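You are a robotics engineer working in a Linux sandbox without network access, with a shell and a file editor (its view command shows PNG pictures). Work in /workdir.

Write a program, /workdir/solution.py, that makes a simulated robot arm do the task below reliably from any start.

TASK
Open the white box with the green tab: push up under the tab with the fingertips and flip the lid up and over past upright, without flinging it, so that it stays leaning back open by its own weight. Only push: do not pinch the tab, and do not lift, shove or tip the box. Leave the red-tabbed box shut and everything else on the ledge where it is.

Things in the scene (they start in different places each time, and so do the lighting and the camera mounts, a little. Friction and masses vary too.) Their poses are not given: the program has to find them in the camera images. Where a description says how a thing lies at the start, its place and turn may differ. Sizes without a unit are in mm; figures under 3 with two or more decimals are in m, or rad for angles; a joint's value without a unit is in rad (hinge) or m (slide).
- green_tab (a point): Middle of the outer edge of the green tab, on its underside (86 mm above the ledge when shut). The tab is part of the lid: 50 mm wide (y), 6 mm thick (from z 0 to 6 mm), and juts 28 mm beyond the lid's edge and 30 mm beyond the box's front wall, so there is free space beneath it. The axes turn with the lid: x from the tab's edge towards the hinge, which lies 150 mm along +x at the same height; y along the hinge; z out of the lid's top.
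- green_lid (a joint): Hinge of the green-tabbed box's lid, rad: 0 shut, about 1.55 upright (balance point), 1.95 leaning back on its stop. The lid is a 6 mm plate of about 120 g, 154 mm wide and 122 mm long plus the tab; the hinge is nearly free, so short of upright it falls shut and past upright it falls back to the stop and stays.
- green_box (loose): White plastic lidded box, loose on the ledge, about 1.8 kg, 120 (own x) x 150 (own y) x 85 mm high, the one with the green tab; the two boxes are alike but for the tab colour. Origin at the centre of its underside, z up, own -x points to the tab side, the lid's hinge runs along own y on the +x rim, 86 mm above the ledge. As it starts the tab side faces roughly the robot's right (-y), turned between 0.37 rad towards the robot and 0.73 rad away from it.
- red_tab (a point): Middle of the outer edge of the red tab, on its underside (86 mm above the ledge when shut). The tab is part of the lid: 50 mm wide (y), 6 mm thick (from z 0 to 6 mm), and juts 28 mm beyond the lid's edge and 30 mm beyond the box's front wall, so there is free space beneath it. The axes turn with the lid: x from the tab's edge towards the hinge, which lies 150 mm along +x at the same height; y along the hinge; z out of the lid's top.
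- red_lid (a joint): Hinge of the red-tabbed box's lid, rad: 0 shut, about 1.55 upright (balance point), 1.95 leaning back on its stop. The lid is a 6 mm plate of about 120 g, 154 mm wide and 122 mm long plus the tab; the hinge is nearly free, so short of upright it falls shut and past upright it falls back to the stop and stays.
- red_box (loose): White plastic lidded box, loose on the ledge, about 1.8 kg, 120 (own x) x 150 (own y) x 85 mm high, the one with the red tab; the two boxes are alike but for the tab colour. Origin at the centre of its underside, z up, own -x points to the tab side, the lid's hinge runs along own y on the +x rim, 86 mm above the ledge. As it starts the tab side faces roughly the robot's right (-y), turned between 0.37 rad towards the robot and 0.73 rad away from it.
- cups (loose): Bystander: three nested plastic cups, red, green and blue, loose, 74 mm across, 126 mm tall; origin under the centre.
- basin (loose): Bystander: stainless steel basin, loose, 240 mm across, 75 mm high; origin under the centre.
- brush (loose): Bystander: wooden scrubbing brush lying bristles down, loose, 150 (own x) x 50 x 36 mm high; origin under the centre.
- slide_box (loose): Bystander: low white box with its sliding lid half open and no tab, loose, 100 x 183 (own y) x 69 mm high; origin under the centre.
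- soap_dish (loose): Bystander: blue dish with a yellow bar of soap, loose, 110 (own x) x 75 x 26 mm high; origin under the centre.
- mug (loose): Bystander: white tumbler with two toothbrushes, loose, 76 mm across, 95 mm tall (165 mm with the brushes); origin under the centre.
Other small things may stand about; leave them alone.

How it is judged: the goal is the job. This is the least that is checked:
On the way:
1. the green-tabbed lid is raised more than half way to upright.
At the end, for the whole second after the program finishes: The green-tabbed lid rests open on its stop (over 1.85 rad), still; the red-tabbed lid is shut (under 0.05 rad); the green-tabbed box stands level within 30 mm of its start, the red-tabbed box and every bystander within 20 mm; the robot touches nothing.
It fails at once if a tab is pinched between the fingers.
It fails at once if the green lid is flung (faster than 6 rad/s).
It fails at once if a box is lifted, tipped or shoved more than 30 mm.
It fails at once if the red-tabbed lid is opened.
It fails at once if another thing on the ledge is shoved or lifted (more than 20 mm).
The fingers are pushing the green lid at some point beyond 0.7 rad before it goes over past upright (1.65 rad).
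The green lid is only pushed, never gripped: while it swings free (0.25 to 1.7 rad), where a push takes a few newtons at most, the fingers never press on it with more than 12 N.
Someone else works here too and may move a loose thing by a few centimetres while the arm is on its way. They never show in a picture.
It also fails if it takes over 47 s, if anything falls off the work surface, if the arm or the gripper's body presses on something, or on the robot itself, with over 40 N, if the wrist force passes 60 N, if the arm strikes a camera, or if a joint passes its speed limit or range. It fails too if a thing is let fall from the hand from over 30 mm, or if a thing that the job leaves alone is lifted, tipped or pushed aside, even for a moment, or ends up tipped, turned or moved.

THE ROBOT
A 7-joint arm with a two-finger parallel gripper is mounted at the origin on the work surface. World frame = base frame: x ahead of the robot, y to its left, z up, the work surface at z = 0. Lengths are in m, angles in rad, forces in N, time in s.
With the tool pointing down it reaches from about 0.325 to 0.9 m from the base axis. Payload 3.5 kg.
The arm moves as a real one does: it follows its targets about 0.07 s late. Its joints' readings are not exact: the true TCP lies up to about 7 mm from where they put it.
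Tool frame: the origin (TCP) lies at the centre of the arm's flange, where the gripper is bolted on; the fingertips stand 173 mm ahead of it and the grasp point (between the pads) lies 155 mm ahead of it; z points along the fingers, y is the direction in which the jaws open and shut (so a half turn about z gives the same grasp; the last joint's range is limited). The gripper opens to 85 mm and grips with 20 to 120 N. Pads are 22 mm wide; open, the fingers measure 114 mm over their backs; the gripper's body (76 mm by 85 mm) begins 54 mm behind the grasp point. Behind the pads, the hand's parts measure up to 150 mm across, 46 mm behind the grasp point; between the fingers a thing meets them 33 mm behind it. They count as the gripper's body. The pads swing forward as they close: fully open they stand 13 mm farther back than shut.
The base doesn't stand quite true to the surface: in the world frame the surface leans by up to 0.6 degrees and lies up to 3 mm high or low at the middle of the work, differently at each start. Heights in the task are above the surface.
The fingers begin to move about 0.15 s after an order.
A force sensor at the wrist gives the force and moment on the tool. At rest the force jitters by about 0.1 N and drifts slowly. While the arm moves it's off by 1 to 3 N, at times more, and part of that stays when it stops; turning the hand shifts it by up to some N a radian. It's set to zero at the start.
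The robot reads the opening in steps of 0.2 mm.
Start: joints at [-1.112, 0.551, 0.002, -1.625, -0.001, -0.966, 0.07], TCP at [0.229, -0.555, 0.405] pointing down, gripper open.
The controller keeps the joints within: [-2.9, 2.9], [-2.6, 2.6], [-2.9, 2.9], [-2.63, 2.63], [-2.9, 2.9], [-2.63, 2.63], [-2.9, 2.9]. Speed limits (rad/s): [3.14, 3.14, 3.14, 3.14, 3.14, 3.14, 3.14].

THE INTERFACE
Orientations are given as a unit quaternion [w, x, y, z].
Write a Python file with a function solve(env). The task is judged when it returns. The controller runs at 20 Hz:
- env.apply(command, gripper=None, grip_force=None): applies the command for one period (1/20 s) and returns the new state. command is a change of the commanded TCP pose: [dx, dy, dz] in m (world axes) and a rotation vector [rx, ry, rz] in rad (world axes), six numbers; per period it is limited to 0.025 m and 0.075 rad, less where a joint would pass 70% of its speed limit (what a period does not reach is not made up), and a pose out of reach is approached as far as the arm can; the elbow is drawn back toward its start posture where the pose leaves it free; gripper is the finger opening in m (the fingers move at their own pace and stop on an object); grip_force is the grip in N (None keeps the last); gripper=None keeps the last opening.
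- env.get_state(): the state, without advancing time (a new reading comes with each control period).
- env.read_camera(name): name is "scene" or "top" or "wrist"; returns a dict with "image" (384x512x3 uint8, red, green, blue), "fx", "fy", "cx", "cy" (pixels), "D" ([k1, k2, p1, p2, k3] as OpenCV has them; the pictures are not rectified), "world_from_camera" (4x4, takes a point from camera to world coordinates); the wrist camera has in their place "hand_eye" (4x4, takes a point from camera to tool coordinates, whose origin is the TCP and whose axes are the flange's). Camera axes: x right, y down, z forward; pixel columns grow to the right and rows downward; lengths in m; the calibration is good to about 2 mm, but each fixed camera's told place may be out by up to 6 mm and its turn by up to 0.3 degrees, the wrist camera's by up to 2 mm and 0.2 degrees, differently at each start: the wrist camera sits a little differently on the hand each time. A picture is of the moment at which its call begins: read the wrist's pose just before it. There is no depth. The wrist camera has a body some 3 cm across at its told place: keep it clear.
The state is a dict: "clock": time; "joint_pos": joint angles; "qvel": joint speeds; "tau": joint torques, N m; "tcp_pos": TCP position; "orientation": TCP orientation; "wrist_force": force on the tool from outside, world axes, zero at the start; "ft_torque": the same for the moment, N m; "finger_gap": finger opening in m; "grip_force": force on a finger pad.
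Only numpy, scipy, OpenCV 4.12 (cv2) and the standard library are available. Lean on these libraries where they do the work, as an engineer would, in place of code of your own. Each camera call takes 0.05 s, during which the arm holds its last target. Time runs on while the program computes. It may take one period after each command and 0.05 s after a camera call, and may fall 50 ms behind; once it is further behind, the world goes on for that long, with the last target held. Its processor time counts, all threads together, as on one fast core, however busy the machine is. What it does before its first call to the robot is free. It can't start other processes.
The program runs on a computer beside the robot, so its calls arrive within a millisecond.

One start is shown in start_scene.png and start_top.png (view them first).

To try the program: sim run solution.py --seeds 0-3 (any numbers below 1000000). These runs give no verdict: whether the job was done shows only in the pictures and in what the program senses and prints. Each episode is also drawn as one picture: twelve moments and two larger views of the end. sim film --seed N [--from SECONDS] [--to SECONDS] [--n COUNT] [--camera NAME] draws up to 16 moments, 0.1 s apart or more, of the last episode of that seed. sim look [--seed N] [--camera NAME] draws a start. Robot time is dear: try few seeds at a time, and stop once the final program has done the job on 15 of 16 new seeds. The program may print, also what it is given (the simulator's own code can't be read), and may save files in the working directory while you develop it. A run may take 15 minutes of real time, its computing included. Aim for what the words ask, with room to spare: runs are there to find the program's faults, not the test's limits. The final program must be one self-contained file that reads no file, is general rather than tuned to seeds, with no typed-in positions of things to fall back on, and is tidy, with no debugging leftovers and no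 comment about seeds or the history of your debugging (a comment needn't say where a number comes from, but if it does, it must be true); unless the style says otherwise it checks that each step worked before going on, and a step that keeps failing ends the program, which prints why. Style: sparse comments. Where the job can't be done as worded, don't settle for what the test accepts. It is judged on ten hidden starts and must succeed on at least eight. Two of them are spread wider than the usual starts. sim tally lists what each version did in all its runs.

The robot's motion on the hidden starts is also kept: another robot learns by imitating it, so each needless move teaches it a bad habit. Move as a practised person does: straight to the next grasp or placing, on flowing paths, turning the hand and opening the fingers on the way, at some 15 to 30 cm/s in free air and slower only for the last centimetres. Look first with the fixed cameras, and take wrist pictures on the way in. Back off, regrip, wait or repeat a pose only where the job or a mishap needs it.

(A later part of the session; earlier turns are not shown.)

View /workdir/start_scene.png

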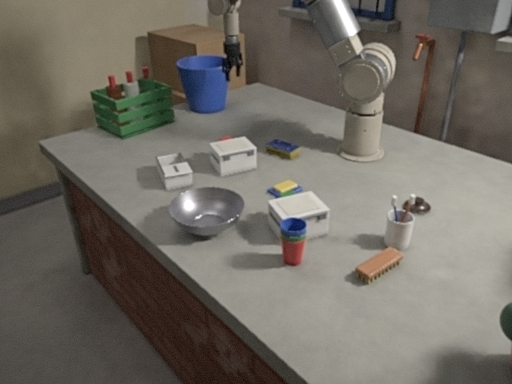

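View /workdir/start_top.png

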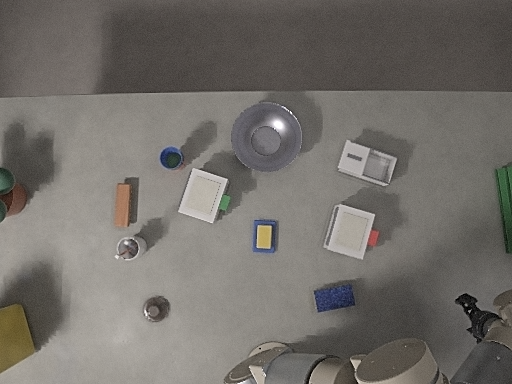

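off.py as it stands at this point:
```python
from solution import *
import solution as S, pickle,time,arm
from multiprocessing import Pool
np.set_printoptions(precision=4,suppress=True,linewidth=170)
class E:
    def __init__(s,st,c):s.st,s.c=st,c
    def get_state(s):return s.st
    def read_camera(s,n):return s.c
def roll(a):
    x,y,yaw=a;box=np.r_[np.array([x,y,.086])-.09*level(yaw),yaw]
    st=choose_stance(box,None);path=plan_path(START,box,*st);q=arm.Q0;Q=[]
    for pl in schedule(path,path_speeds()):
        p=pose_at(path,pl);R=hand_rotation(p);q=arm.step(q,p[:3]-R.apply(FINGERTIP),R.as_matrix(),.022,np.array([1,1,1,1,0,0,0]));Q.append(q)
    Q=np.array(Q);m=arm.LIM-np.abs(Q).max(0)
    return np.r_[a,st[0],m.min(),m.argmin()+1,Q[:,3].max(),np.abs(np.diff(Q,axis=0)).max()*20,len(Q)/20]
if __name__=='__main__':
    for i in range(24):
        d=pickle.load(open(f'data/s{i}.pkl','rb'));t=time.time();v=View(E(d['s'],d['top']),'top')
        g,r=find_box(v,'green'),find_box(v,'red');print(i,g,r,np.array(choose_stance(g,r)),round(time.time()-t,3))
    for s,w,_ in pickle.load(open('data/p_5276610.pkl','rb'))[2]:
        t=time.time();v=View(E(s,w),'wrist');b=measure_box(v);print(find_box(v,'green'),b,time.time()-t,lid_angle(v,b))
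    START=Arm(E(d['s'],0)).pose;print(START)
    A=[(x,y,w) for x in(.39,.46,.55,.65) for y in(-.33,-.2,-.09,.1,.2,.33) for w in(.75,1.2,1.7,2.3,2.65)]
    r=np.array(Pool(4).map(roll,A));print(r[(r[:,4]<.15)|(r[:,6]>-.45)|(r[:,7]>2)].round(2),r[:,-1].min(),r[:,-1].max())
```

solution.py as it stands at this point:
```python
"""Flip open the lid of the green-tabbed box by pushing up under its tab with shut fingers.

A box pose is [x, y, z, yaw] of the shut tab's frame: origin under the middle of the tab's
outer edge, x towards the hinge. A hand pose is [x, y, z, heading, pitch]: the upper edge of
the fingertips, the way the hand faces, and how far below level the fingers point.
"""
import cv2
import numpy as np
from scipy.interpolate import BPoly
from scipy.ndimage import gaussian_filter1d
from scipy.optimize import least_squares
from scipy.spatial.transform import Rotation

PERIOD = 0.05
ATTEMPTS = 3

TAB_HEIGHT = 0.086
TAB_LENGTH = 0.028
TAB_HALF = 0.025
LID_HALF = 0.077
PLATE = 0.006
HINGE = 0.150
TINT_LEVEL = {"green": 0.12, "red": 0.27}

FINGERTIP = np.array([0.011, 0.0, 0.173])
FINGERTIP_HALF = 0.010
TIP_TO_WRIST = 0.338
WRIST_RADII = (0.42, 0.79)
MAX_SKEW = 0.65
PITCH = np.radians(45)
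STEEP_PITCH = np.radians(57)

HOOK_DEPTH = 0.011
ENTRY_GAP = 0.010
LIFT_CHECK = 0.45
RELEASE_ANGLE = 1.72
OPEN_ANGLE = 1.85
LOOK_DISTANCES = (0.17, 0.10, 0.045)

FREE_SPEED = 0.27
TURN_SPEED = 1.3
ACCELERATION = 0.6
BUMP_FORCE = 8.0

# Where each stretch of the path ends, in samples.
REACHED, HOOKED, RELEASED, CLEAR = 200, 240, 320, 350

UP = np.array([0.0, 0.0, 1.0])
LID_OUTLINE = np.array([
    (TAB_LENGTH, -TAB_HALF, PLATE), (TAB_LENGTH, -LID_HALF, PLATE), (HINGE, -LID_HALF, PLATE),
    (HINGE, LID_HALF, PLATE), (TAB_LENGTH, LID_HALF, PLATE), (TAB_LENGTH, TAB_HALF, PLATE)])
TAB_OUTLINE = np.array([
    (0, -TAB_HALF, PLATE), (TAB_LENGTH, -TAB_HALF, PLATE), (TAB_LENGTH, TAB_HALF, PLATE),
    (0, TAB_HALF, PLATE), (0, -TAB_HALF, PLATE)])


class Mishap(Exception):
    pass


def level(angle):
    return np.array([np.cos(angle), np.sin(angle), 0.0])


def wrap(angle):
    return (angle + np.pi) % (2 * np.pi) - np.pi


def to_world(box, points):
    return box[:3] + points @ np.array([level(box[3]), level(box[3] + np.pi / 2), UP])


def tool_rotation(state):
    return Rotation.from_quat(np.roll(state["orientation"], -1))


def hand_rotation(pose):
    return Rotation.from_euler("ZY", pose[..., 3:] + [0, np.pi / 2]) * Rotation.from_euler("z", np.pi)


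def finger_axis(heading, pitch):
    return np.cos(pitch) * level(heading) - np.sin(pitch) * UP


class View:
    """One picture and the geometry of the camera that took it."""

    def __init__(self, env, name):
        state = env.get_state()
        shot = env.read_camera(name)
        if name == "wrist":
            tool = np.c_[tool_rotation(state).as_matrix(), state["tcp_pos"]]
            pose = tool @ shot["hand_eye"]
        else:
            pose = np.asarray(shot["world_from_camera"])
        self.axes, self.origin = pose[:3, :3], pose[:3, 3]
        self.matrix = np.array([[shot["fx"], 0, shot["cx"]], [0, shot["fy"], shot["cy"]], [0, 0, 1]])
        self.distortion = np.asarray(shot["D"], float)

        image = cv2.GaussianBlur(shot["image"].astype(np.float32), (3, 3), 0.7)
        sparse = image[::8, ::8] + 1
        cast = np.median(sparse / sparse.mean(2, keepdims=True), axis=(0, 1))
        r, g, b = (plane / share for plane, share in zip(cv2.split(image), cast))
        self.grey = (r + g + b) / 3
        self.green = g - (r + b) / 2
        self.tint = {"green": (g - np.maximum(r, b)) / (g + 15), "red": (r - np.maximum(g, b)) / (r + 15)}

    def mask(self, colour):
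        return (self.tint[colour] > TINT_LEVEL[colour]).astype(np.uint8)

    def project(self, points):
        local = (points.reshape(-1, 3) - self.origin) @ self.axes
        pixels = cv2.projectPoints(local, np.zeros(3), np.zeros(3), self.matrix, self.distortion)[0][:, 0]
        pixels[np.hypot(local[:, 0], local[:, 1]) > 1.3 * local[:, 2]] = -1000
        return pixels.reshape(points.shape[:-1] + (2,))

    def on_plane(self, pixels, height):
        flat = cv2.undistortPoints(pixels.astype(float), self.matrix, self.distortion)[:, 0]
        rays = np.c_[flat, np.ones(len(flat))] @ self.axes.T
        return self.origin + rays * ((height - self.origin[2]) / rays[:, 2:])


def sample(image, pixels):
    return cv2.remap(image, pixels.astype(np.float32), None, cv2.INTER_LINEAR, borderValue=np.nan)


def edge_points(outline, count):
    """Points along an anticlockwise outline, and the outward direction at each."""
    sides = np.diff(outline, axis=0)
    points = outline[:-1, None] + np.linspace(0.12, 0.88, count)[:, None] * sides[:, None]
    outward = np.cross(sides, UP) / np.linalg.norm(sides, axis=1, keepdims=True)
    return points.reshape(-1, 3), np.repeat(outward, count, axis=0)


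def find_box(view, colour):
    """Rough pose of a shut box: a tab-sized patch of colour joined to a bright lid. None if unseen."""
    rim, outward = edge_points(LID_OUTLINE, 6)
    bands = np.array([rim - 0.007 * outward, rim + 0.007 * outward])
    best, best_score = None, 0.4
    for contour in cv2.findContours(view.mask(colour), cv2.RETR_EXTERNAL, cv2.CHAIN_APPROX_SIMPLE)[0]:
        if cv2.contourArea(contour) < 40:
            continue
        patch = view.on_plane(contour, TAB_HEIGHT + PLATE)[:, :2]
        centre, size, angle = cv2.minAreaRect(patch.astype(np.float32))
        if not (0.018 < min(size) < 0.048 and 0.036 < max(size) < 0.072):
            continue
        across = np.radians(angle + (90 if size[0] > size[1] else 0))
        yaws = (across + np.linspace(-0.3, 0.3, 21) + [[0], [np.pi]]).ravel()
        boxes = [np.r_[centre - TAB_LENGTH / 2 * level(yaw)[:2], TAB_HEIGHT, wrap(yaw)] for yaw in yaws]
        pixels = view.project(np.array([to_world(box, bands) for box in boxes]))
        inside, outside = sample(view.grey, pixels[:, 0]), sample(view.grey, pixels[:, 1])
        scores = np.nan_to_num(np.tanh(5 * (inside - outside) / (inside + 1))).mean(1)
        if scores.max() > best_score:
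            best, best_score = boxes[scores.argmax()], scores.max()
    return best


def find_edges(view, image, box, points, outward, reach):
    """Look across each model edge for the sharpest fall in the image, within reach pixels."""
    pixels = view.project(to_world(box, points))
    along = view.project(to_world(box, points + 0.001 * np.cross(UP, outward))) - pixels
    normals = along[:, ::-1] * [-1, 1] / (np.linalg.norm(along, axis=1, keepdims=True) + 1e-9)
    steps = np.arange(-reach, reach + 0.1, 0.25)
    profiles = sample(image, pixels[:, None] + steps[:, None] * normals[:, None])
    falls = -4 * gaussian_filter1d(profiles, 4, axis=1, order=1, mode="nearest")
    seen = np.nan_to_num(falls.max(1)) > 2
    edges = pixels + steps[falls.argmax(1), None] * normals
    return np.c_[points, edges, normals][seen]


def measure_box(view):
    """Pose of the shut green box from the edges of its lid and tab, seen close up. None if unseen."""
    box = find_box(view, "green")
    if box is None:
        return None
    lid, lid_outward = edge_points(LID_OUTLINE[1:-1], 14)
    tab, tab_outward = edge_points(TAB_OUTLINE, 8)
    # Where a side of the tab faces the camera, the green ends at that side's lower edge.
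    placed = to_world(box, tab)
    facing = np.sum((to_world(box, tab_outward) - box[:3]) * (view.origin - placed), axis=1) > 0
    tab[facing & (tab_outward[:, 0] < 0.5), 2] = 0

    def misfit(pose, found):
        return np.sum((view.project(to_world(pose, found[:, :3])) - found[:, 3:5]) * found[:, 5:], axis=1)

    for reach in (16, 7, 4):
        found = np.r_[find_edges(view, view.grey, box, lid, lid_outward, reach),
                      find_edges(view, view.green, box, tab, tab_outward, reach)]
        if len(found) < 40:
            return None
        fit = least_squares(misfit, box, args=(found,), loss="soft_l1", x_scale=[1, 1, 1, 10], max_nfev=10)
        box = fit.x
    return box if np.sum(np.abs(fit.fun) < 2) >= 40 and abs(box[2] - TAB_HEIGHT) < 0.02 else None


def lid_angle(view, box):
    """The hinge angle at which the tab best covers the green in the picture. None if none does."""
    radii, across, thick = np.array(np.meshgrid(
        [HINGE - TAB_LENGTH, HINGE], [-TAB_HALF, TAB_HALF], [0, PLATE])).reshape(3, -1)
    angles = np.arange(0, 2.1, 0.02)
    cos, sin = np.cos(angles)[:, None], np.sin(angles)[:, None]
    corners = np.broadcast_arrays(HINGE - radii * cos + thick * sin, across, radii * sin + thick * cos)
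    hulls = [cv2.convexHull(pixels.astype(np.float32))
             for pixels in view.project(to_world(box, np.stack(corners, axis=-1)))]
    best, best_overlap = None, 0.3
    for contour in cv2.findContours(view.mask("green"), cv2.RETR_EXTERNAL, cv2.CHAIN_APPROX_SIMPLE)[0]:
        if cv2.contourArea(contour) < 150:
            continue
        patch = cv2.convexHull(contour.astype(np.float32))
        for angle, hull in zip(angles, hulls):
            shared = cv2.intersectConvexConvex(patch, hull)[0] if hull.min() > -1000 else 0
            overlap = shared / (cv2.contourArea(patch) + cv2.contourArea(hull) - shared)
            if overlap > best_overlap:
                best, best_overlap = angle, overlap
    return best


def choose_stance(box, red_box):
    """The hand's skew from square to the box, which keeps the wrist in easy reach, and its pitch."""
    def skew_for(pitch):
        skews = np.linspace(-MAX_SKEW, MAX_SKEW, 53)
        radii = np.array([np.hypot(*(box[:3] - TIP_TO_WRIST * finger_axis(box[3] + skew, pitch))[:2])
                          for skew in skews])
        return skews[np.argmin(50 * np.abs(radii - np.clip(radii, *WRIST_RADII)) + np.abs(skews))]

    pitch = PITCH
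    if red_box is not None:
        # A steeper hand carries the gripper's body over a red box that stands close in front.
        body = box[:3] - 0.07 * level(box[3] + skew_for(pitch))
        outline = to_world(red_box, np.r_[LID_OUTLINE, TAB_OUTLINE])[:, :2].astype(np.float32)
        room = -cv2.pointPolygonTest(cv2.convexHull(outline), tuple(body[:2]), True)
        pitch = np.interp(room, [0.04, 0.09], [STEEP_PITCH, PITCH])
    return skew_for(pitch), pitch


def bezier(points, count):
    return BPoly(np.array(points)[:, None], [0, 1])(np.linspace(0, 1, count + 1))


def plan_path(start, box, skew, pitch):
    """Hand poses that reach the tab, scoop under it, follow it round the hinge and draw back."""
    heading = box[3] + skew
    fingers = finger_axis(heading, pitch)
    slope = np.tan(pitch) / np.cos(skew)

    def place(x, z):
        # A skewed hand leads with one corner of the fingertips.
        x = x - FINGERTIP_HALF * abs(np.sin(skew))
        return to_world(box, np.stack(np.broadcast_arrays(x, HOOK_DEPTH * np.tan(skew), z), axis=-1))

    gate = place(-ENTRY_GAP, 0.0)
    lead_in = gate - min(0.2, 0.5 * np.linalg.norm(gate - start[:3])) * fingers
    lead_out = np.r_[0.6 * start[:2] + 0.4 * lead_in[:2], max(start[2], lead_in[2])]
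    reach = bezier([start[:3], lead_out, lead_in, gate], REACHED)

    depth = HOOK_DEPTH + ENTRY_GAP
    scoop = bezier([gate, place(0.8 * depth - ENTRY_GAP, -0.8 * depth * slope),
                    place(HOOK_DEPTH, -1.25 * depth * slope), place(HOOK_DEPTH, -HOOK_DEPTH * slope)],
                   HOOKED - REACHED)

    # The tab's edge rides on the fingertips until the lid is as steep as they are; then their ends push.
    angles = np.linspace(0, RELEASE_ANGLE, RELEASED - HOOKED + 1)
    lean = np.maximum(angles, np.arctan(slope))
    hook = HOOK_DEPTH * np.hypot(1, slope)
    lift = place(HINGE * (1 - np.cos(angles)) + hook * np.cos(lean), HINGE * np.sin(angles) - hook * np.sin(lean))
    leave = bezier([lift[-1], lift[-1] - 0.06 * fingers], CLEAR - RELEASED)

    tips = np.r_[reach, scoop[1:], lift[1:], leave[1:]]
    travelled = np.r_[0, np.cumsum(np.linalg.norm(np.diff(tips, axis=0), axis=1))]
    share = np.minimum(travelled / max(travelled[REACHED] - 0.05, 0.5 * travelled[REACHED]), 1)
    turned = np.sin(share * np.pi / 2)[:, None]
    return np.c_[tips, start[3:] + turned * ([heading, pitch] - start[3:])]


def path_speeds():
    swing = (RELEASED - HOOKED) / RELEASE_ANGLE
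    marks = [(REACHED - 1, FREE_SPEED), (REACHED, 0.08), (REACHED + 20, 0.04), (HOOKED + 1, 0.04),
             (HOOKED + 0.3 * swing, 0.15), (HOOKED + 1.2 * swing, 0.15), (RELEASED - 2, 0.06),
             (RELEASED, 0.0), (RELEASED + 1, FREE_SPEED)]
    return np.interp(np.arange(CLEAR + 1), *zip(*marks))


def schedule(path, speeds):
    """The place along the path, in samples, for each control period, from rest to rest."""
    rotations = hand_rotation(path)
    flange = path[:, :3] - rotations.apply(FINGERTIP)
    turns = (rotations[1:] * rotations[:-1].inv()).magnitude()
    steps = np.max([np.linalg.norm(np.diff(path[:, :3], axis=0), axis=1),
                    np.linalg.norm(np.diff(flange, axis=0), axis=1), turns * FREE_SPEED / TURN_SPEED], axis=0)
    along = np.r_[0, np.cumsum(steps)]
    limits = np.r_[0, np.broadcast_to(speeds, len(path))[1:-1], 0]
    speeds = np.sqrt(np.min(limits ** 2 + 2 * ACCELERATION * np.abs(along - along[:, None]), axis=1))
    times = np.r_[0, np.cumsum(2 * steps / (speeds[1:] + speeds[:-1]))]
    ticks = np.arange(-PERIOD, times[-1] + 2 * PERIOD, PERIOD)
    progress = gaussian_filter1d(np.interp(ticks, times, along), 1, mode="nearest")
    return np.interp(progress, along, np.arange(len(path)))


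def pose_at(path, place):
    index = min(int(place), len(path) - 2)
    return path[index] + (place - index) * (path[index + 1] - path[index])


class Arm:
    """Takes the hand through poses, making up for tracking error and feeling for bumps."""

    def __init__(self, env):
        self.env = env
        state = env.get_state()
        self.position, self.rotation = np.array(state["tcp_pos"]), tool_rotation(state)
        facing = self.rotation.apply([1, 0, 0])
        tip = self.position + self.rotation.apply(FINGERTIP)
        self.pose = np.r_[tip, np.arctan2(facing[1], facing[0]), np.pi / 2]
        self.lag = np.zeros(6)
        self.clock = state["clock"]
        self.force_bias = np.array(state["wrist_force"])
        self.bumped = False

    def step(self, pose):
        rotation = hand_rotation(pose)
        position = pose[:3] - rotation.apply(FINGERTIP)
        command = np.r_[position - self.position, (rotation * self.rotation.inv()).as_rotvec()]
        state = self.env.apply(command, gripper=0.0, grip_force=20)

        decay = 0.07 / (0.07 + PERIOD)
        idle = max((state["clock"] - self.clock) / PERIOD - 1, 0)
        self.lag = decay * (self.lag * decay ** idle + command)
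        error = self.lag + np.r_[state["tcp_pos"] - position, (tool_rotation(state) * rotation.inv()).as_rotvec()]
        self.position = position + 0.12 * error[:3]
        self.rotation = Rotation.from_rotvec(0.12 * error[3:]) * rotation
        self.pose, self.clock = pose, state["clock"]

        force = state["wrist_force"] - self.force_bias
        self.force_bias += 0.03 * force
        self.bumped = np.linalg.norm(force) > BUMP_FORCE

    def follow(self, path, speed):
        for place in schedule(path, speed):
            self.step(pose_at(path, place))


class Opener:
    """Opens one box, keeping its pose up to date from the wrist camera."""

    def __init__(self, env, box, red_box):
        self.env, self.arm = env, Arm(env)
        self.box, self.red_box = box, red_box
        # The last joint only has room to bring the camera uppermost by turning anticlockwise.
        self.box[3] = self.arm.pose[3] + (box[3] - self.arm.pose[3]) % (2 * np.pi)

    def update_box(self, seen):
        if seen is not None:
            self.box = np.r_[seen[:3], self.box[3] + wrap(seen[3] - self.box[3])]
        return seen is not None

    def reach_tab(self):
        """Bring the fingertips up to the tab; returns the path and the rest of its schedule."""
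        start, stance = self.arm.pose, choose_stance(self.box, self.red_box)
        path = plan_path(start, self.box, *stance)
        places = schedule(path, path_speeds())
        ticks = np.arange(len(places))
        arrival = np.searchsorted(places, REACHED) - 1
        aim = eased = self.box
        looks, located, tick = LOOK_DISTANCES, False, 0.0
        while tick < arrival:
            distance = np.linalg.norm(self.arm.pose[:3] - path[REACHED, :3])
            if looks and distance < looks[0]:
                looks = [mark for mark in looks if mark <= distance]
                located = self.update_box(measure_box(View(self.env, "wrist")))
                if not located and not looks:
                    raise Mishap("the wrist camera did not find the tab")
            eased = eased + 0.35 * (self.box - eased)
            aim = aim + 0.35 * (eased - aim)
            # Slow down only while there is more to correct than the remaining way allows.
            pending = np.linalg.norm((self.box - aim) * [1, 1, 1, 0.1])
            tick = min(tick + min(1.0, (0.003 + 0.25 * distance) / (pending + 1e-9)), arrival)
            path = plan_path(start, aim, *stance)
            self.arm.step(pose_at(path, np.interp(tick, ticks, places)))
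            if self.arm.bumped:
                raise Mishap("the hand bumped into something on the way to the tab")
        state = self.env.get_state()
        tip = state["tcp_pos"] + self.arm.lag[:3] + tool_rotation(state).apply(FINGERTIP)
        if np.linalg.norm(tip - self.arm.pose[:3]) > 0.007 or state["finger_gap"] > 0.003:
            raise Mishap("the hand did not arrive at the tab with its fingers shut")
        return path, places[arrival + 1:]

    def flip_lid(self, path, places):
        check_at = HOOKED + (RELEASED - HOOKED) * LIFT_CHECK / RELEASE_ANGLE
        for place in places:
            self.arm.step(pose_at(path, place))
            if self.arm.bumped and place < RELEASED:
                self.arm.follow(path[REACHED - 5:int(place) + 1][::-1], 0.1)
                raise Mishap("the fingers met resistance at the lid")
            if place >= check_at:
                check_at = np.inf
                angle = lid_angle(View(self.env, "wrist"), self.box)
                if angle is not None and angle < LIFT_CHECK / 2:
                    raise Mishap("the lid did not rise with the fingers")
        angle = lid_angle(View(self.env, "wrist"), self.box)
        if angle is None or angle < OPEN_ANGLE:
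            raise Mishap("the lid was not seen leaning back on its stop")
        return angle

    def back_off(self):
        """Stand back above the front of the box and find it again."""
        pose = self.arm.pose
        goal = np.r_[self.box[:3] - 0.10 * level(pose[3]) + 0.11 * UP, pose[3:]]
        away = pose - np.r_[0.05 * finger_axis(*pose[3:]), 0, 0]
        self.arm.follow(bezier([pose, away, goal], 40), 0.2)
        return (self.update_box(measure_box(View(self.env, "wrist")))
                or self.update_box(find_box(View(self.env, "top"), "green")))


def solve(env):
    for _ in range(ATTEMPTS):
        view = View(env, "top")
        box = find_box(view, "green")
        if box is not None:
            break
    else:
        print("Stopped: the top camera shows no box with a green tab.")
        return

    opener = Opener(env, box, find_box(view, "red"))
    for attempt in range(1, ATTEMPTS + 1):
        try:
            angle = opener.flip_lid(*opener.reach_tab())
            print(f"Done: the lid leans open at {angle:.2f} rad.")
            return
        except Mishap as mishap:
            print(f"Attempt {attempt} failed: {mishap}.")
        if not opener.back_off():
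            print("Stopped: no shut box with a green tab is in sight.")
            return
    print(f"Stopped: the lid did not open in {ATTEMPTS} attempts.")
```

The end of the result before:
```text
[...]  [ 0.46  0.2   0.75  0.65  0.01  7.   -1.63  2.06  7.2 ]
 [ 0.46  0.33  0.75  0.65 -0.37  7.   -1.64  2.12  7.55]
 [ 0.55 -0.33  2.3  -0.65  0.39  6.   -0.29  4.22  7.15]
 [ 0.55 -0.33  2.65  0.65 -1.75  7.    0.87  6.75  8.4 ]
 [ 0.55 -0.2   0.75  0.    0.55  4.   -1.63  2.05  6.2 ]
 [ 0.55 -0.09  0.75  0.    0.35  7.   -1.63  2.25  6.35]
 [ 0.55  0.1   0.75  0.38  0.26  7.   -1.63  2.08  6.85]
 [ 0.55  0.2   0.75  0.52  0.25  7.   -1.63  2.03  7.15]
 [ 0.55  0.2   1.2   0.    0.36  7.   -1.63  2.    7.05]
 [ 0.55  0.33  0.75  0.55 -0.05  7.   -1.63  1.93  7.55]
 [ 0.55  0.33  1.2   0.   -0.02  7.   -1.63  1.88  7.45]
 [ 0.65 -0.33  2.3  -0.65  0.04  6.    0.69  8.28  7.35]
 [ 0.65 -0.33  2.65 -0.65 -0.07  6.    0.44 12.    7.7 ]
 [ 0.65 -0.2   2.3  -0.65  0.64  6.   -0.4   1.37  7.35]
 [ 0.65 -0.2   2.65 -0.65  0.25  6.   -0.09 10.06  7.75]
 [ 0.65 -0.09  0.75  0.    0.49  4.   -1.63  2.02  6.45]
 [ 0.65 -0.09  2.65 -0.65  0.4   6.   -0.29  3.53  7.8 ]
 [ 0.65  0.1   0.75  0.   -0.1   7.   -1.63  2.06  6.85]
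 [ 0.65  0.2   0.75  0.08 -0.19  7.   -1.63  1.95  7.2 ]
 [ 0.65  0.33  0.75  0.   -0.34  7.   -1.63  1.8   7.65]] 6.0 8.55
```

```bash
cd /workdir; python3 - <<'E'
s=open('solution.py').read()
a=s.index('def choose_stance');b=s.index('def bezier')
s=s[:a]+'''def choose_stance(box, red_box):
    """The hand's skew from square to the box, and its pitch: the least of each that suits the arm."""
    skews, pitches = np.array(np.meshgrid(np.linspace(-MAX_SKEW, MAX_SKEW, 27), PITCHES)).reshape(2, -1)
    headings = box[3] + skews
    ahead = np.c_[np.cos(headings), np.sin(headings)]
    radii = np.linalg.norm(box[:2] - TIP_TO_WRIST * np.cos(pitches)[:, None] * ahead, axis=1)
    bearings = np.pi / 2 + wrap(headings - np.arctan2(box[1], box[0]) - np.pi / 2)
    cost = (skews ** 2 + 2 * pitches + 40 * np.abs(radii - np.clip(radii, *WRIST_RADII))
            + 4 * np.abs(bearings - np.clip(bearings, *HAND_BEARINGS)))
    if red_box is not None:
        # A steeper hand carries the gripper's body over a red box that stands close in front.
        outline = cv2.convexHull(to_world(red_box, np.r_[LID_OUTLINE, TAB_OUTLINE])[:, :2].astype(np.float32))
        room = [-cv2.pointPolygonTest(outline, tuple(body), True) for body in box[:2] - 0.07 * ahead]
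        cost += 20 * np.maximum(np.interp(room, [0.04, 0.09], PITCHES[[-1, 0]]) - pitches, 0)
    return skews[cost.argmin()], pitches[cost.argmin()]


'''+s[b:]
s=s.replace('''MAX_SKEW = 0.65
PITCH = np.radians(45)
STEEP_PITCH = np.radians(57)
''','''HAND_BEARINGS = (0.95, 2.75)
MAX_SKEW = 0.65
PITCHES = np.radians([45, 48, 51, 54, 57])
''').replace("(0.42, 0.79)","(0.42, 0.81)").replace("TURN_SPEED = 1.3","TURN_SPEED = 1.2")
s=s.replace("turned = np.sin(share * np.pi / 2)[:, None]","turned = (1.25 * share - 0.25 * share ** 5)[:, None]")
open('solution.py','w').write(s)
E
OMP_NUM_THREADS=1 python3 off.py | tail -n +28
cat > dbg.py <<'E'

_solve=solve
def solve(env):
    import pickle
    log=[];pics=[]
    class W:
        def get_state(s):return env.get_state()
        def apply(s,c,**k):
            st=env.apply(c,**k);log.append((st,c));return st
        def read_camera(s,n):
            st=env.get_state();c=env.read_camera(n);pics.append((n,st,c));return c
    try:_solve(W())
    finally:
        fn='data/r_%d.pkl'%int(pics[0][2]['world_from_camera'][0,3]*1e7)
        pickle.dump((log,pics),open(fn,'wb'));print(fn)
E
cat > an.py <<'E'
from off import *
import re,sys
np.set_printoptions(precision=4,suppress=True,linewidth=170)
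rows=[]
for seed,fn in re.findall(r'seed (\d+): .*?(data/r_\d+.pkl)',open('out.txt').read(),re.S):
    log,pics=pickle.load(open(fn,'rb'));pickle.dump((log,pics),open(f'data/run{seed}.pkl','wb'));print('--',seed);row=[]
    for n,st,c in pics:
        v=View(E(st,c),n)
        if n=='top':box=find_box(v,'green');print(' top',box,np.array(choose_stance(box,find_box(v,'red'))) if box is not None else '');continue
        b=measure_box(v);im=c['image'][...,::-1].copy()
        if b is not None:
            box=b
            for o in(LID_OUTLINE,TAB_OUTLINE):
                for p in v.project(to_world(b,np.r_[o,edge_points(o,5)[0]])):cv2.circle(im,tuple(np.round(p).astype(int)),1,(0,0,255),-1)
        print(' t=%.2f'%st['clock'],b if b is not None else lid_angle(v,box));cv2.putText(im,seed,(5,25),0,.8,(0,255,255),2);row.append(cv2.resize(im,(400,300),interpolation=cv2.INTER_AREA))
    T=np.array([l[0]['clock'] for l in log]);Q=np.array([l[0]['joint_pos'] for l in log]);F=np.array([l[0]['wrist_force'] for l in log])
    fb=F[0]*0;m=0
    for f in F:m=max(m,np.linalg.norm(f-fb));fb+=.03*(f-fb)
    print(' gaps',np.diff(T)[np.diff(T)>.051],'joint margin %.2f'%(arm.LIM-np.abs(Q).max(0)).min(),'dF %.1f'%m)
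    rows.append(np.hstack((row+[0*row[0]]*5)[:5]))
for k in range(0,len(rows),4):cv2.imwrite(f'm{k//4}.png',np.vstack(rows[k:k+4]))
E
cat > go.sh <<'E'
cat solution.py dbg.py > dev.py; sim run dev.py --seeds $1 | tee out.txt; OMP_NUM_THREADS=1 python3 an.py
E
sh go.sh 0-2
```

View /workdir/m0.png

```text
[ 0.2325 -0.5618  0.2297 -1.1794  1.5708]
[[ 0.39 -0.2   0.75  0.    0.31  7.   -1.63  2.25  6.15]
 [ 0.39 -0.09  0.75  0.35  0.22  7.   -1.63  2.07  6.5 ]
 [ 0.39  0.1   0.75  0.65  0.02  7.   -1.63  2.01  6.95]
 [ 0.39  0.2   0.75  0.65 -0.43  7.   -1.63  2.09  7.1 ]
 [ 0.39  0.33  0.75  0.65 -0.62  7.   -1.63  2.43  7.8 ]
 [ 0.46 -0.2   0.75  0.    0.44  7.   -1.63  2.13  6.2 ]
 [ 0.46 -0.09  0.75  0.2   0.3   7.   -1.63  2.1   6.4 ]
 [ 0.46  0.2   0.75  0.65  0.01  7.   -1.63  1.98  7.15]
 [ 0.46  0.33  0.75  0.65 -0.13  7.   -1.63  1.49  7.8 ]
 [ 0.55 -0.33  2.65 -0.65  0.45  7.   -0.33  1.99  7.7 ]
 [ 0.55 -0.09  0.75  0.    0.36  7.   -1.63  2.17  6.3 ]
 [ 0.65 -0.33  2.3  -0.65  0.44  6.   -0.12  9.73  7.5 ]
 [ 0.65 -0.33  2.65 -0.65 -0.02  7.    0.63 12.    7.8 ]
 [ 0.65 -0.2   2.65 -0.65 -0.07  6.    0.94  4.49  7.85]] 6.1 8.55
seed 0: ran (8.4 s)
  peaks (forces smoothed over 0.04 s; joint_speed as a share of its limit): {'wrist_N': 4.01, 'joint_speed': 0.62}
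  printed:
    Done: the lid leans open at 1.94 rad.
    data/r_5276610.pkl
seed 1: ran (8.65 s)
  peaks (forces smoothed over 0.04 s; joint_speed as a share of its limit): {'wrist_N': 4.9, 'joint_speed': 0.4}
  printed:
    Done: the lid leans open at 1.94 rad.
    data/r_5219283.pkl
seed 2: ran (8.8 s)
  peaks (forces smoothed over 0.04 s; joint_speed as a share of its limit): {'wrist_N': 4.14, 'joint_speed': 0.48}
  printed:
    Done: the lid leans open at 1.90 rad.
    data/r_5187750.pkl
seed 0 drawn, picture: /workdir/pics/film_29_0.png
seed 1 drawn, picture: /workdir/pics/film_29_1.png
seed 2 drawn, picture: /workdir/pics/film_29_2.png
3 run
-- 0
 top [0.5082 0.0803 0.086  1.0232] [0.1    0.7854]
 t=2.40 [0.5023 0.0787 0.0823 1.072 ]
 t=2.75 [0.5026 0.0766 0.0839 1.0627]
 t=3.00 [0.5027 0.0759 0.0845 1.0606]
 t=4.70 0.36
 t=7.05 1.94
 gaps [0.1 0.1 0.1 0.1] joint margin 0.31 dF 6.9
-- 1
 top [ 0.6197 -0.2671  0.086   2.1318] [-0.5     0.7854]
 t=2.50 [ 0.6158 -0.2783  0.0789  2.1526]
 t=2.90 [ 0.6158 -0.2807  0.0805  2.1491]
 t=3.20 [ 0.6159 -0.2807  0.0805  2.1484]
 t=4.95 0.36
 t=7.30 1.94
 gaps [0.1 0.1 0.1 0.1] joint margin 0.67 dF 5.6
-- 2
 top [0.5794 0.1358 0.086  1.5599] [0.     0.7854]
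 t=2.75 [0.5691 0.1346 0.0795 1.5482]
 t=3.10 [0.5696 0.1331 0.0804 1.5446]
 t=3.35 [0.5699 0.1329 0.0806 1.5458]
 t=5.10 0.4
 t=7.45 1.9000000000000001
 gaps [0.1 0.1 0.1 0.1] joint margin 0.45 dF 5.3
```

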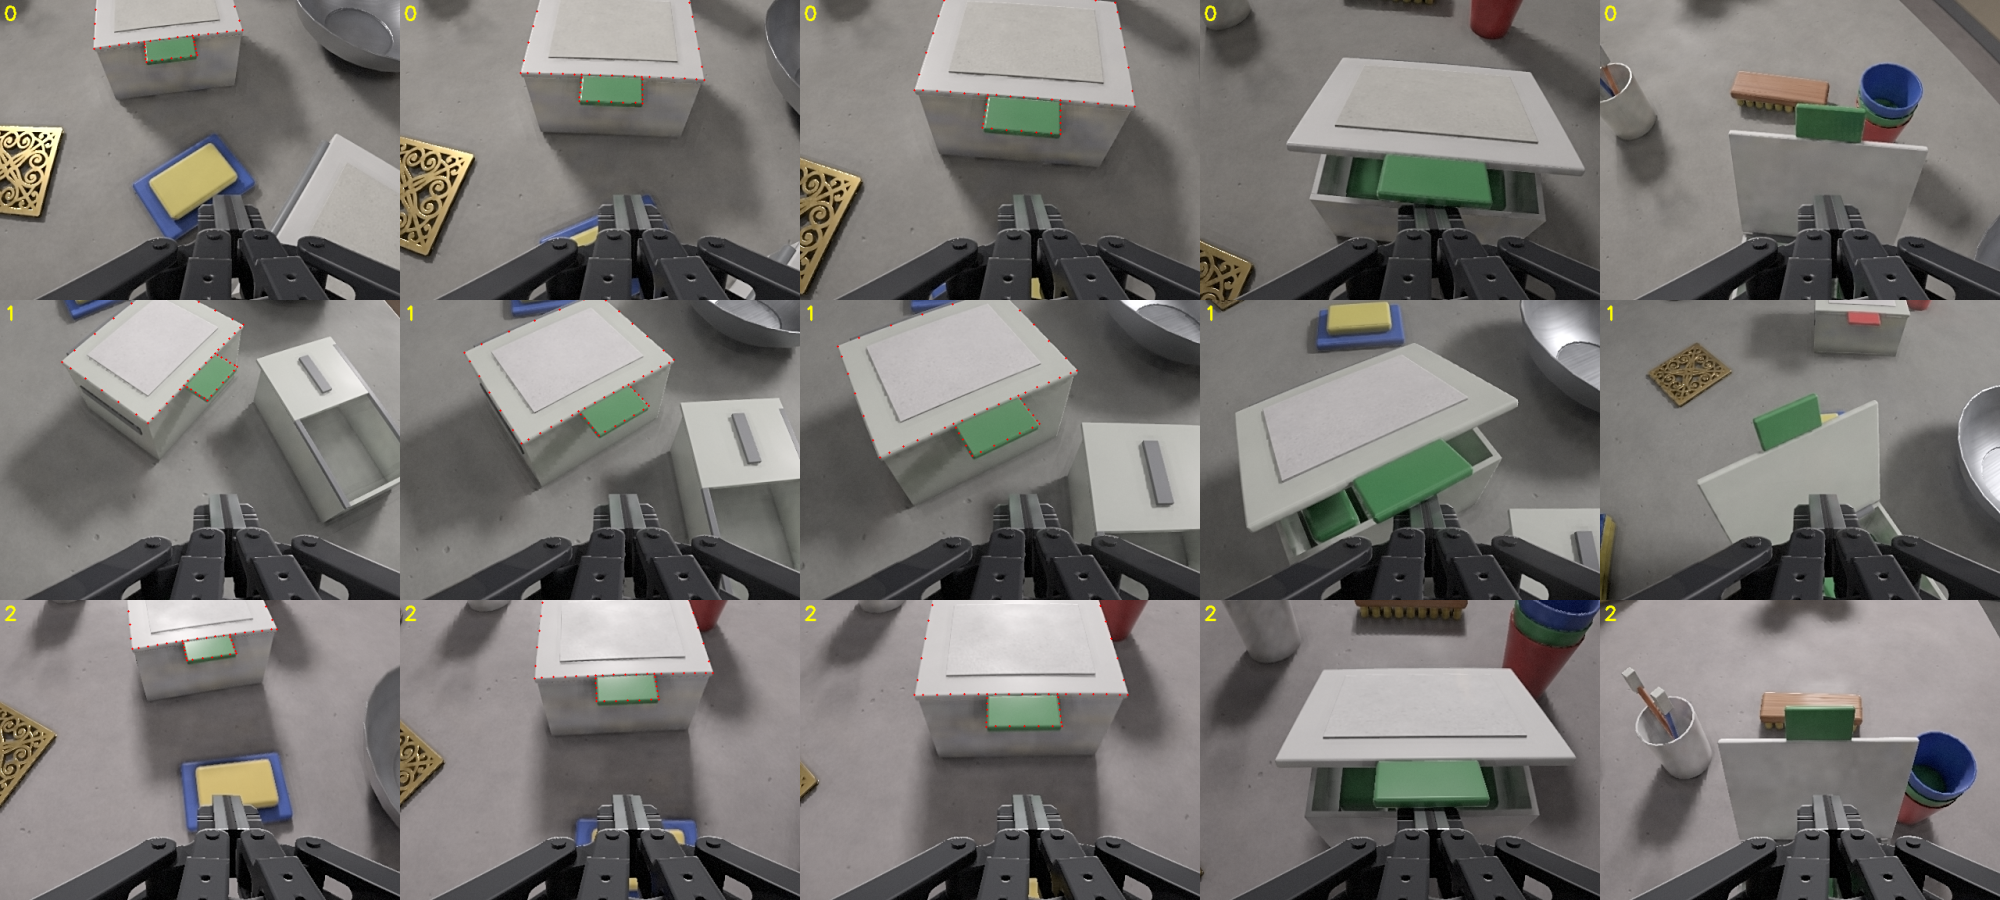

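```bash
cd /workdir; cat > tr.py <<'E'
from off import *
import sys
np.set_printoptions(precision=1,suppress=True,linewidth=170)
for sd in sys.argv[1:]:
    log,pics=pickle.load(open(f'data/run{sd}.pkl','rb'))
    box=[b for b in(measure_box(View(E(st,c),n)) for n,st,c in pics if n=='wrist') if b is not None][-1]
    Rb=Rotation.from_euler('z',box[3]).inv()
    P=np.array([Rb.apply(s['tcp_pos']+tool_rotation(s).apply(FINGERTIP)-box[:3]) for s,c in log])*1000
    for i in range(1,len(log),2):print('%.2f'%log[i][0]['clock'],P[i],'v %.0f'%(np.linalg.norm(P[i]-P[i-1])*20),'tcp %.0f'%(2e4*np.linalg.norm(log[i][1][:3])),'w %.2f'%(20*np.linalg.norm(log[i][1][3:])),Rb.apply(log[i][0]['wrist_force']))
E
python3 tr.py 0 1; sim film --seed 1 --from 3.2 --to 7.7 --n 16 --camera wrist
```

View /workdir/pics/film_29_1.png

```text
0.15 [-688.8  -76.4  145. ] v 14 tcp 27 w 0.10 [-0.6 -0.5 -0.3]
0.25 [-686.6  -76.   145.9] v 26 tcp 74 w 0.28 [-0.3 -0.2  0.1]
0.35 [-681.   -75.   146.2] v 73 tcp 140 w 0.54 [-0.1  0.3  0.5]
0.45 [-668.2  -73.1  146.1] v 147 tcp 201 w 0.80 [-0.6 -0.1  0.4]
0.55 [-649.3  -71.1  146.2] v 202 tcp 251 w 1.04 [-0.3  0.4 -1.1]
0.65 [-625.7  -68.1  146.6] v 251 tcp 269 w 1.16 [ 0.1  1.2 -0.1]
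0.75 [-599.3  -64.8  146.8] v 268 tcp 257 w 1.18 [-1.6  1.6  0.3]
0.85 [-573.2  -61.6  146.6] v 261 tcp 240 w 1.18 [-1.5  0.6 -0.1]
0.95 [-546.9  -58.9  145.8] v 262 tcp 225 w 1.18 [-1.5  1.1 -1. ]
1.05 [-521.2  -55.7  144.6] v 260 tcp 211 w 1.18 [-0.9  1.4 -0.4]
1.15 [-495.4  -52.6  143.3] v 260 tcp 199 w 1.18 [-1.   1.1 -0.7]
1.25 [-469.5  -49.5  141.8] v 262 tcp 187 w 1.19 [-1.6  1.8 -0.6]
1.35 [-443.5  -46.5  140. ] v 264 tcp 179 w 1.19 [-1.3  2.3 -1.9]
1.45 [-417.7  -44.   137.8] v 261 tcp 173 w 1.18 [-2.9  1.1 -0.8]
1.55 [-391.3  -41.   135.3] v 265 tcp 171 w 1.17 [-1.9  2.  -0.7]
1.65 [-364.9  -38.1  132.4] v 268 tcp 173 w 1.15 [-1.8  1.6 -0.2]
1.75 [-338.3  -35.1  128.7] v 271 tcp 179 w 1.12 [-2.1  1.9 -1.3]
1.85 [-312.2  -32.2  124.5] v 266 tcp 189 w 1.08 [-2.9  0.8 -1.5]
1.95 [-285.6  -29.3  119.9] v 272 tcp 201 w 1.04 [-2.6  0.2 -1.5]
2.05 [-258.6  -25.5  114.5] v 277 tcp 213 w 0.98 [-2.5  0.6 -1. ]
2.15 [-232.2  -22.9  108.8] v 271 tcp 226 w 0.92 [-3.1  1.8 -1.5]
2.25 [-205.9  -20.4  102.3] v 272 tcp 238 w 0.84 [-3.4  0.6 -0.5]
2.35 [-179.9  -17.8   95. ] v 272 tcp 248 w 0.75 [-3.6  0.6 -1.8]
2.50 [-146.5  -13.2   84.9] v 428 tcp 253 w 0.74 [-1.   1.4 -1.9]
2.60 [-130.5  -12.8   77.6] v 261 tcp 268 w 0.69 [-3.8  0.4 -1.3]
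2.70 [-106.1  -11.    65.6] v 275 tcp 268 w 0.49 [-3.3  0.1 -2. ]
2.85 [-75.   -4.   48.9] v 440 tcp 260 w 0.25 [-0.5  2.  -1.5]
2.95 [-62.4  -5.9  38.5] v 240 tcp 255 w 0.05 [-3.8 -0.8 -1.1]
3.10 [-34.5   1.3  22. ] v 394 tcp 200 w 0.01 [-0.3  3.2 -1.8]
3.20 [-27.1  -1.9  12.7] v 164 tcp 145 w 0.01 [-4.2 -0.2 -2.1]
3.30 [-15.6   0.4   3.9] v 126 tcp 94 w 0.01 [-3.6 -0.  -1.8]
3.40 [-8.4  1.5 -2.8] v 89 tcp 70 w 0.01 [-4.   0.7 -1.4]
3.50 [-2.8  1.3 -7.4] v 67 tcp 61 w 0.01 [-3.2  0.5 -1.7]
3.60 [  1.    1.2 -12. ] v 59 tcp 52 w 0.01 [-3.8  0.7 -2. ]
3.70 [  4.6   1.6 -15.9] v 51 tcp 43 w 0.01 [-3.8  0.5 -1.5]
3.80 [  7.9   1.9 -18.6] v 40 tcp 38 w 0.01 [-3.7  0.3 -1.7]
3.90 [ 10.4   2.5 -16.9] v 44 tcp 44 w 0.01 [-3.5  0.4 -2.3]
4.00 [ 10.4   1.9 -11.6] v 54 tcp 41 w 0.01 [-3.7  0.9 -1.5]
4.10 [10.   1.1 -7. ] v 43 tcp 42 w 0.00 [-3.9  0.2 -2.2]
4.20 [10.2  1.2 -2.9] v 42 tcp 55 w 0.00 [-4.2 -0.1 -2.1]
4.30 [10.6  1.2  2.5] v 59 tcp 74 w 0.00 [-5.7 -0.3 -2.2]
4.40 [11.4  1.2  9.9] v 81 tcp 97 w 0.01 [-7.  -0.2 -2.1]
4.50 [13.6  1.5 20.1] v 115 tcp 125 w 0.00 [-5.9 -0.3 -2.3]
4.60 [17.5  2.1 32.9] v 139 tcp 145 w 0.00 [-5.  -0.2 -2. ]
4.70 [22.6  2.  47. ] v 152 tcp 147 w 0.00 [-5.7 -0.1 -1.4]
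4.85 [28.9  2.  60. ] v 33 tcp 139 w 0.02 [-5.1 -0.2 -4.2]
4.95 [36.   2.4 71.4] v 168 tcp 154 w 0.01 [-4.1 -0.  -1.3]
5.05 [45.3  2.2 84.1] v 157 tcp 149 w 0.01 [-4.4  0.4 -2. ]
5.15 [55.6  2.1 95.4] v 148 tcp 147 w 0.00 [-5.3  0.9 -2.1]
5.25 [ 66.6   2.1 105. ] v 147 tcp 148 w 0.00 [-5.3 -0.3 -1.2]
5.35 [ 78.7   2.2 113.4] v 148 tcp 148 w 0.00 [-4.2  0.1 -0.9]
5.45 [ 91.8   2.3 120.4] v 149 tcp 146 w 0.00 [-4.3  0.3 -1.2]
5.55 [105.5   2.8 126.1] v 145 tcp 133 w 0.01 [-3.7  0.4 -0.5]
5.65 [118.2   2.6 129.6] v 126 tcp 115 w 0.01 [-4.   0.9 -0.8]
5.75 [129.2   1.6 131.7] v 108 tcp 100 w 0.00 [-4.   0.2 -1. ]
5.85 [138.8   1.  132.4] v 92 tcp 88 w 0.00 [-3.8  0.2 -1.5]
5.95 [147.1   0.9 132.3] v 81 tcp 77 w 0.00 [-3.5 -0.1 -1.2]
6.05 [154.7   0.9 132.2] v 75 tcp 67 w 0.00 [-3.6  0.5 -1.4]
6.15 [161.3   1.  132.1] v 62 tcp 45 w 0.00 [-3.5  0.5 -1.2]
6.25 [165.6   1.2 131.9] v 35 tcp 19 w 0.00 [-3.6  0.6 -1.5]
6.35 [167.    0.8 131.8] v 12 tcp 18 w 0.00 [-3.7  0.5 -1.3]
6.45 [167.8   0.9 132.2] v 11 tcp 41 w 0.01 [-3.   0.5 -1.8]
6.55 [164.5   1.1 135.3] v 60 tcp 100 w 0.01 [-4.   0.6 -2.3]
6.65 [157.6   0.8 143.7] v 127 tcp 156 w 0.01 [-3.   0.1 -2.2]
6.75 [146.4  -1.4 156.1] v 178 tcp 154 w 0.00 [-3.9  0.3 -1.3]
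6.85 [135.5  -3.1 167.5] v 146 tcp 93 w 0.01 [-4.  -0.2 -0.3]
6.95 [129.3  -3.1 173.4] v 65 tcp 31 w 0.01 [-4.3  0.6 -0.6]
7.05 [127.5  -3.1 174.3] v 13 tcp 1 w 0.01 [-4.   0.4 -1.3]
0.15 [-27.1 474.7 149.1] v 16 tcp 17 w 0.12 [-0.3  0.3 -0.2]
0.25 [-27.7 473.6 150.3] v 23 tcp 43 w 0.32 [-0.1 -0.4 -0.2]
0.35 [-29.4 470.2 150.7] v 54 tcp 81 w 0.60 [0.1 0.7 0.5]
0.45 [-31.5 460.1 150.3] v 113 tcp 109 w 0.87 [0.3 0.1 0.2]
0.55 [-34.  447.3 150.1] v 138 tcp 125 w 1.10 [ 0.8 -1.   0.6]
0.65 [-37.3 431.7 150.2] v 165 tcp 122 w 1.18 [ 0.4 -0.5 -0.6]
0.75 [-40.9 414.8 150.4] v 171 tcp 108 w 1.18 [ 0.6 -1.5 -1. ]
0.85 [-44.4 398.9 150.1] v 161 tcp 98 w 1.17 [ 0.6 -0.4 -0.1]
0.95 [-47.9 383.3 149.5] v 161 tcp 93 w 1.18 [ 0.8 -1.2  0.2]
1.05 [-51.3 367.4 148.8] v 163 tcp 91 w 1.18 [ 1.1 -0.4  1. ]
1.15 [-54.7 351.5 148. ] v 164 tcp 93 w 1.19 [ 1.2 -0.2 -0.5]
1.25 [-58.  335.4 147.4] v 164 tcp 99 w 1.19 [ 1.6 -1.2  0.7]
1.35 [-61.  319.2 146.3] v 166 tcp 108 w 1.19 [ 1.6 -1.2  0.7]
1.45 [-64.  302.9 144.8] v 167 tcp 120 w 1.20 [ 1.6 -2.2  0.1]
1.55 [-67.  286.4 143.1] v 169 tcp 134 w 1.20 [ 2.2 -1.3  0.6]
1.65 [-69.6 269.6 141.2] v 171 tcp 149 w 1.20 [ 3.1 -1.2  0.3]
1.75 [-72.1 252.7 139. ] v 174 tcp 166 w 1.20 [ 2.5 -0.8  0.2]
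1.85 [-74.2 235.  136.7] v 183 tcp 183 w 1.20 [ 2.2 -1.4  2.3]
1.95 [-75.9 217.3 133.9] v 179 tcp 201 w 1.20 [ 2.2 -1.8  0.2]
2.05 [-77.6 200.3 130.5] v 172 tcp 220 w 1.20 [ 2.4 -0.4  0.9]
2.15 [-78.6 182.1 126.6] v 191 tcp 241 w 1.21 [ 3.1 -1.1  0.5]
2.25 [-78.9 162.8 122.1] v 200 tcp 262 w 1.20 [ 2.  -1.4  0.4]
2.35 [-78.6 142.9 116.7] v 209 tcp 270 w 1.14 [ 2.4 -0.4  1.4]
2.45 [-77.2 122.7 110.1] v 212 tcp 268 w 1.04 [1.5 0.3 1. ]
2.60 [-72.3  94.1  98.4] v 419 tcp 268 w 0.99 [ 3.4 -4.8 -2.6]
2.70 [-74.2  90.8  97.1] v 99 tcp 272 w 0.92 [0.8 3.1 3.8]
2.80 [-72.3  71.8  84.2] v 257 tcp 278 w 0.81 [1.5 0.3 2. ]
2.90 [-65.   52.5  69.4] v 248 tcp 263 w 0.63 [ 2.4 -0.1  0.6]
3.05 [-54.8  35.1  56.3] v 40 tcp 230 w 0.37 [2.5 1.2 1.3]
3.15 [-52.5  25.3  46.2] v 213 tcp 258 w 0.08 [0.6 1.1 2.4]
3.30 [-29.    3.9  24.7] v 468 tcp 203 w 0.01 [ 5.2 -1.4 -0.2]
3.40 [-28.1   2.3  16.7] v 100 tcp 142 w 0.00 [0.4 1.  2. ]
3.50 [-18.9  -1.5   5.5] v 150 tcp 99 w 0.02 [ 2.8  0.6 -0.5]
3.60 [-11.7  -6.9  -0.4] v 95 tcp 73 w 0.01 [ 2.4 -0.7  0.2]
3.70 [-7.9 -6.1 -6.4] v 70 tcp 65 w 0.01 [2.1 0.3 0.2]
3.80 [ -5.   -4.6 -11.7] v 61 tcp 57 w 0.01 [1.8 0.2 0.7]
3.90 [ -0.8  -5.5 -16.2] v 62 tcp 47 w 0.01 [2.4 0.5 0.6]
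4.00 [  3.1  -6.5 -19.8] v 51 tcp 36 w 0.00 [2.1 0.1 0.5]
4.10 [  7.3  -6.1 -20.5] v 42 tcp 44 w 0.01 [ 3.1  0.4 -0.5]
4.20 [  6.3  -6.5 -14.9] v 67 tcp 43 w 0.01 [2.  0.4 1. ]
4.30 [ 5.4 -6.5 -9.7] v 46 tcp 37 w 0.00 [ 2. -0.  1.]
4.40 [ 5.8 -6.3 -6.3] v 32 tcp 46 w 0.00 [2.  0.1 0.3]
4.50 [ 6.2 -6.3 -2.1] v 47 tcp 64 w 0.00 [ 0.4 -0.5  0.1]
4.60 [ 6.7 -6.3  4.6] v 74 tcp 84 w 0.00 [-0.3 -0.7  0.3]
4.70 [ 7.7 -6.3 13.7] v 96 tcp 108 w 0.00 [-1.1 -0.6 -0.2]
4.80 [10.  -6.4 24.7] v 119 tcp 136 w 0.00 [-2.6 -1.1  0.9]
4.90 [15.2 -5.8 38.2] v 151 tcp 148 w 0.00 [-0.5 -0.1  0.9]
5.05 [22.4 -6.3 57.4] v 255 tcp 146 w 0.00 [1.8 0.7 2.5]
5.15 [29.3 -5.5 62.6] v 113 tcp 148 w 0.01 [ 0.7  0.  -0.7]
5.25 [37.6 -5.4 75.7] v 162 tcp 152 w 0.01 [ 2.4  0.1 -0.8]
5.35 [46.3 -6.2 89. ] v 157 tcp 147 w 0.00 [1.3 0.8 0.6]
5.45 [56.4 -6.4 99.8] v 147 tcp 146 w 0.00 [ 1.6 -0.2  0.3]
5.55 [ 67.9  -6.3 108.8] v 147 tcp 147 w 0.00 [ 0.9 -0.4  1.3]
5.65 [ 80.5  -6.2 116.5] v 149 tcp 147 w 0.00 [ 1.2 -0.4  0.5]
5.75 [ 93.9  -6.2 122.9] v 148 tcp 142 w 0.00 [ 2.3 -0.6  0.8]
5.85 [107.2  -6.2 127.8] v 139 tcp 125 w 0.00 [1.9 0.1 1. ]
5.95 [119.4  -6.3 130.8] v 120 tcp 108 w 0.00 [2.4 0.5 0.7]
6.05 [129.8  -6.2 132.1] v 100 tcp 94 w 0.00 [1.6 0.1 1.5]
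6.15 [138.8  -6.1 131.9] v 88 tcp 83 w 0.00 [ 2.2 -0.1  0.8]
6.25 [146.8  -5.9 131.3] v 78 tcp 72 w 0.00 [ 2.5 -0.   1.1]
6.35 [153.8  -6.  131. ] v 68 tcp 59 w 0.00 [2.3 0.5 0.4]
6.45 [159.4  -6.  130.9] v 50 tcp 31 w 0.00 [ 2.3 -0.   0.6]
6.55 [162.1  -6.1 130.9] v 19 tcp 16 w 0.00 [ 2.4 -0.1  0.9]
6.65 [163.3  -6.  130.6] v 14 tcp 24 w 0.00 [2.1 0.2 0.6]
6.75 [163.3  -5.1 132.2] v 30 tcp 70 w 0.00 [ 2.7 -0.1  0.4]
6.85 [158.9  -3.1 138.1] v 92 tcp 132 w 0.01 [ 2.9 -0.2 -0.3]
6.95 [150.1   1.  148.6] v 159 tcp 168 w 0.01 [3.1 0.5 0.8]
7.05 [138.8   7.2 160.2] v 171 tcp 127 w 0.00 [ 1.6 -0.   0.8]
7.15 [130.7  11.8 168.9] v 108 tcp 61 w 0.01 [2.3 0.3 1.5]
7.25 [128.2  13.8 172.5] v 31 tcp 13 w 0.01 [1.8 0.5 1. ]
picture: /workdir/pics/part_0_1.png
```

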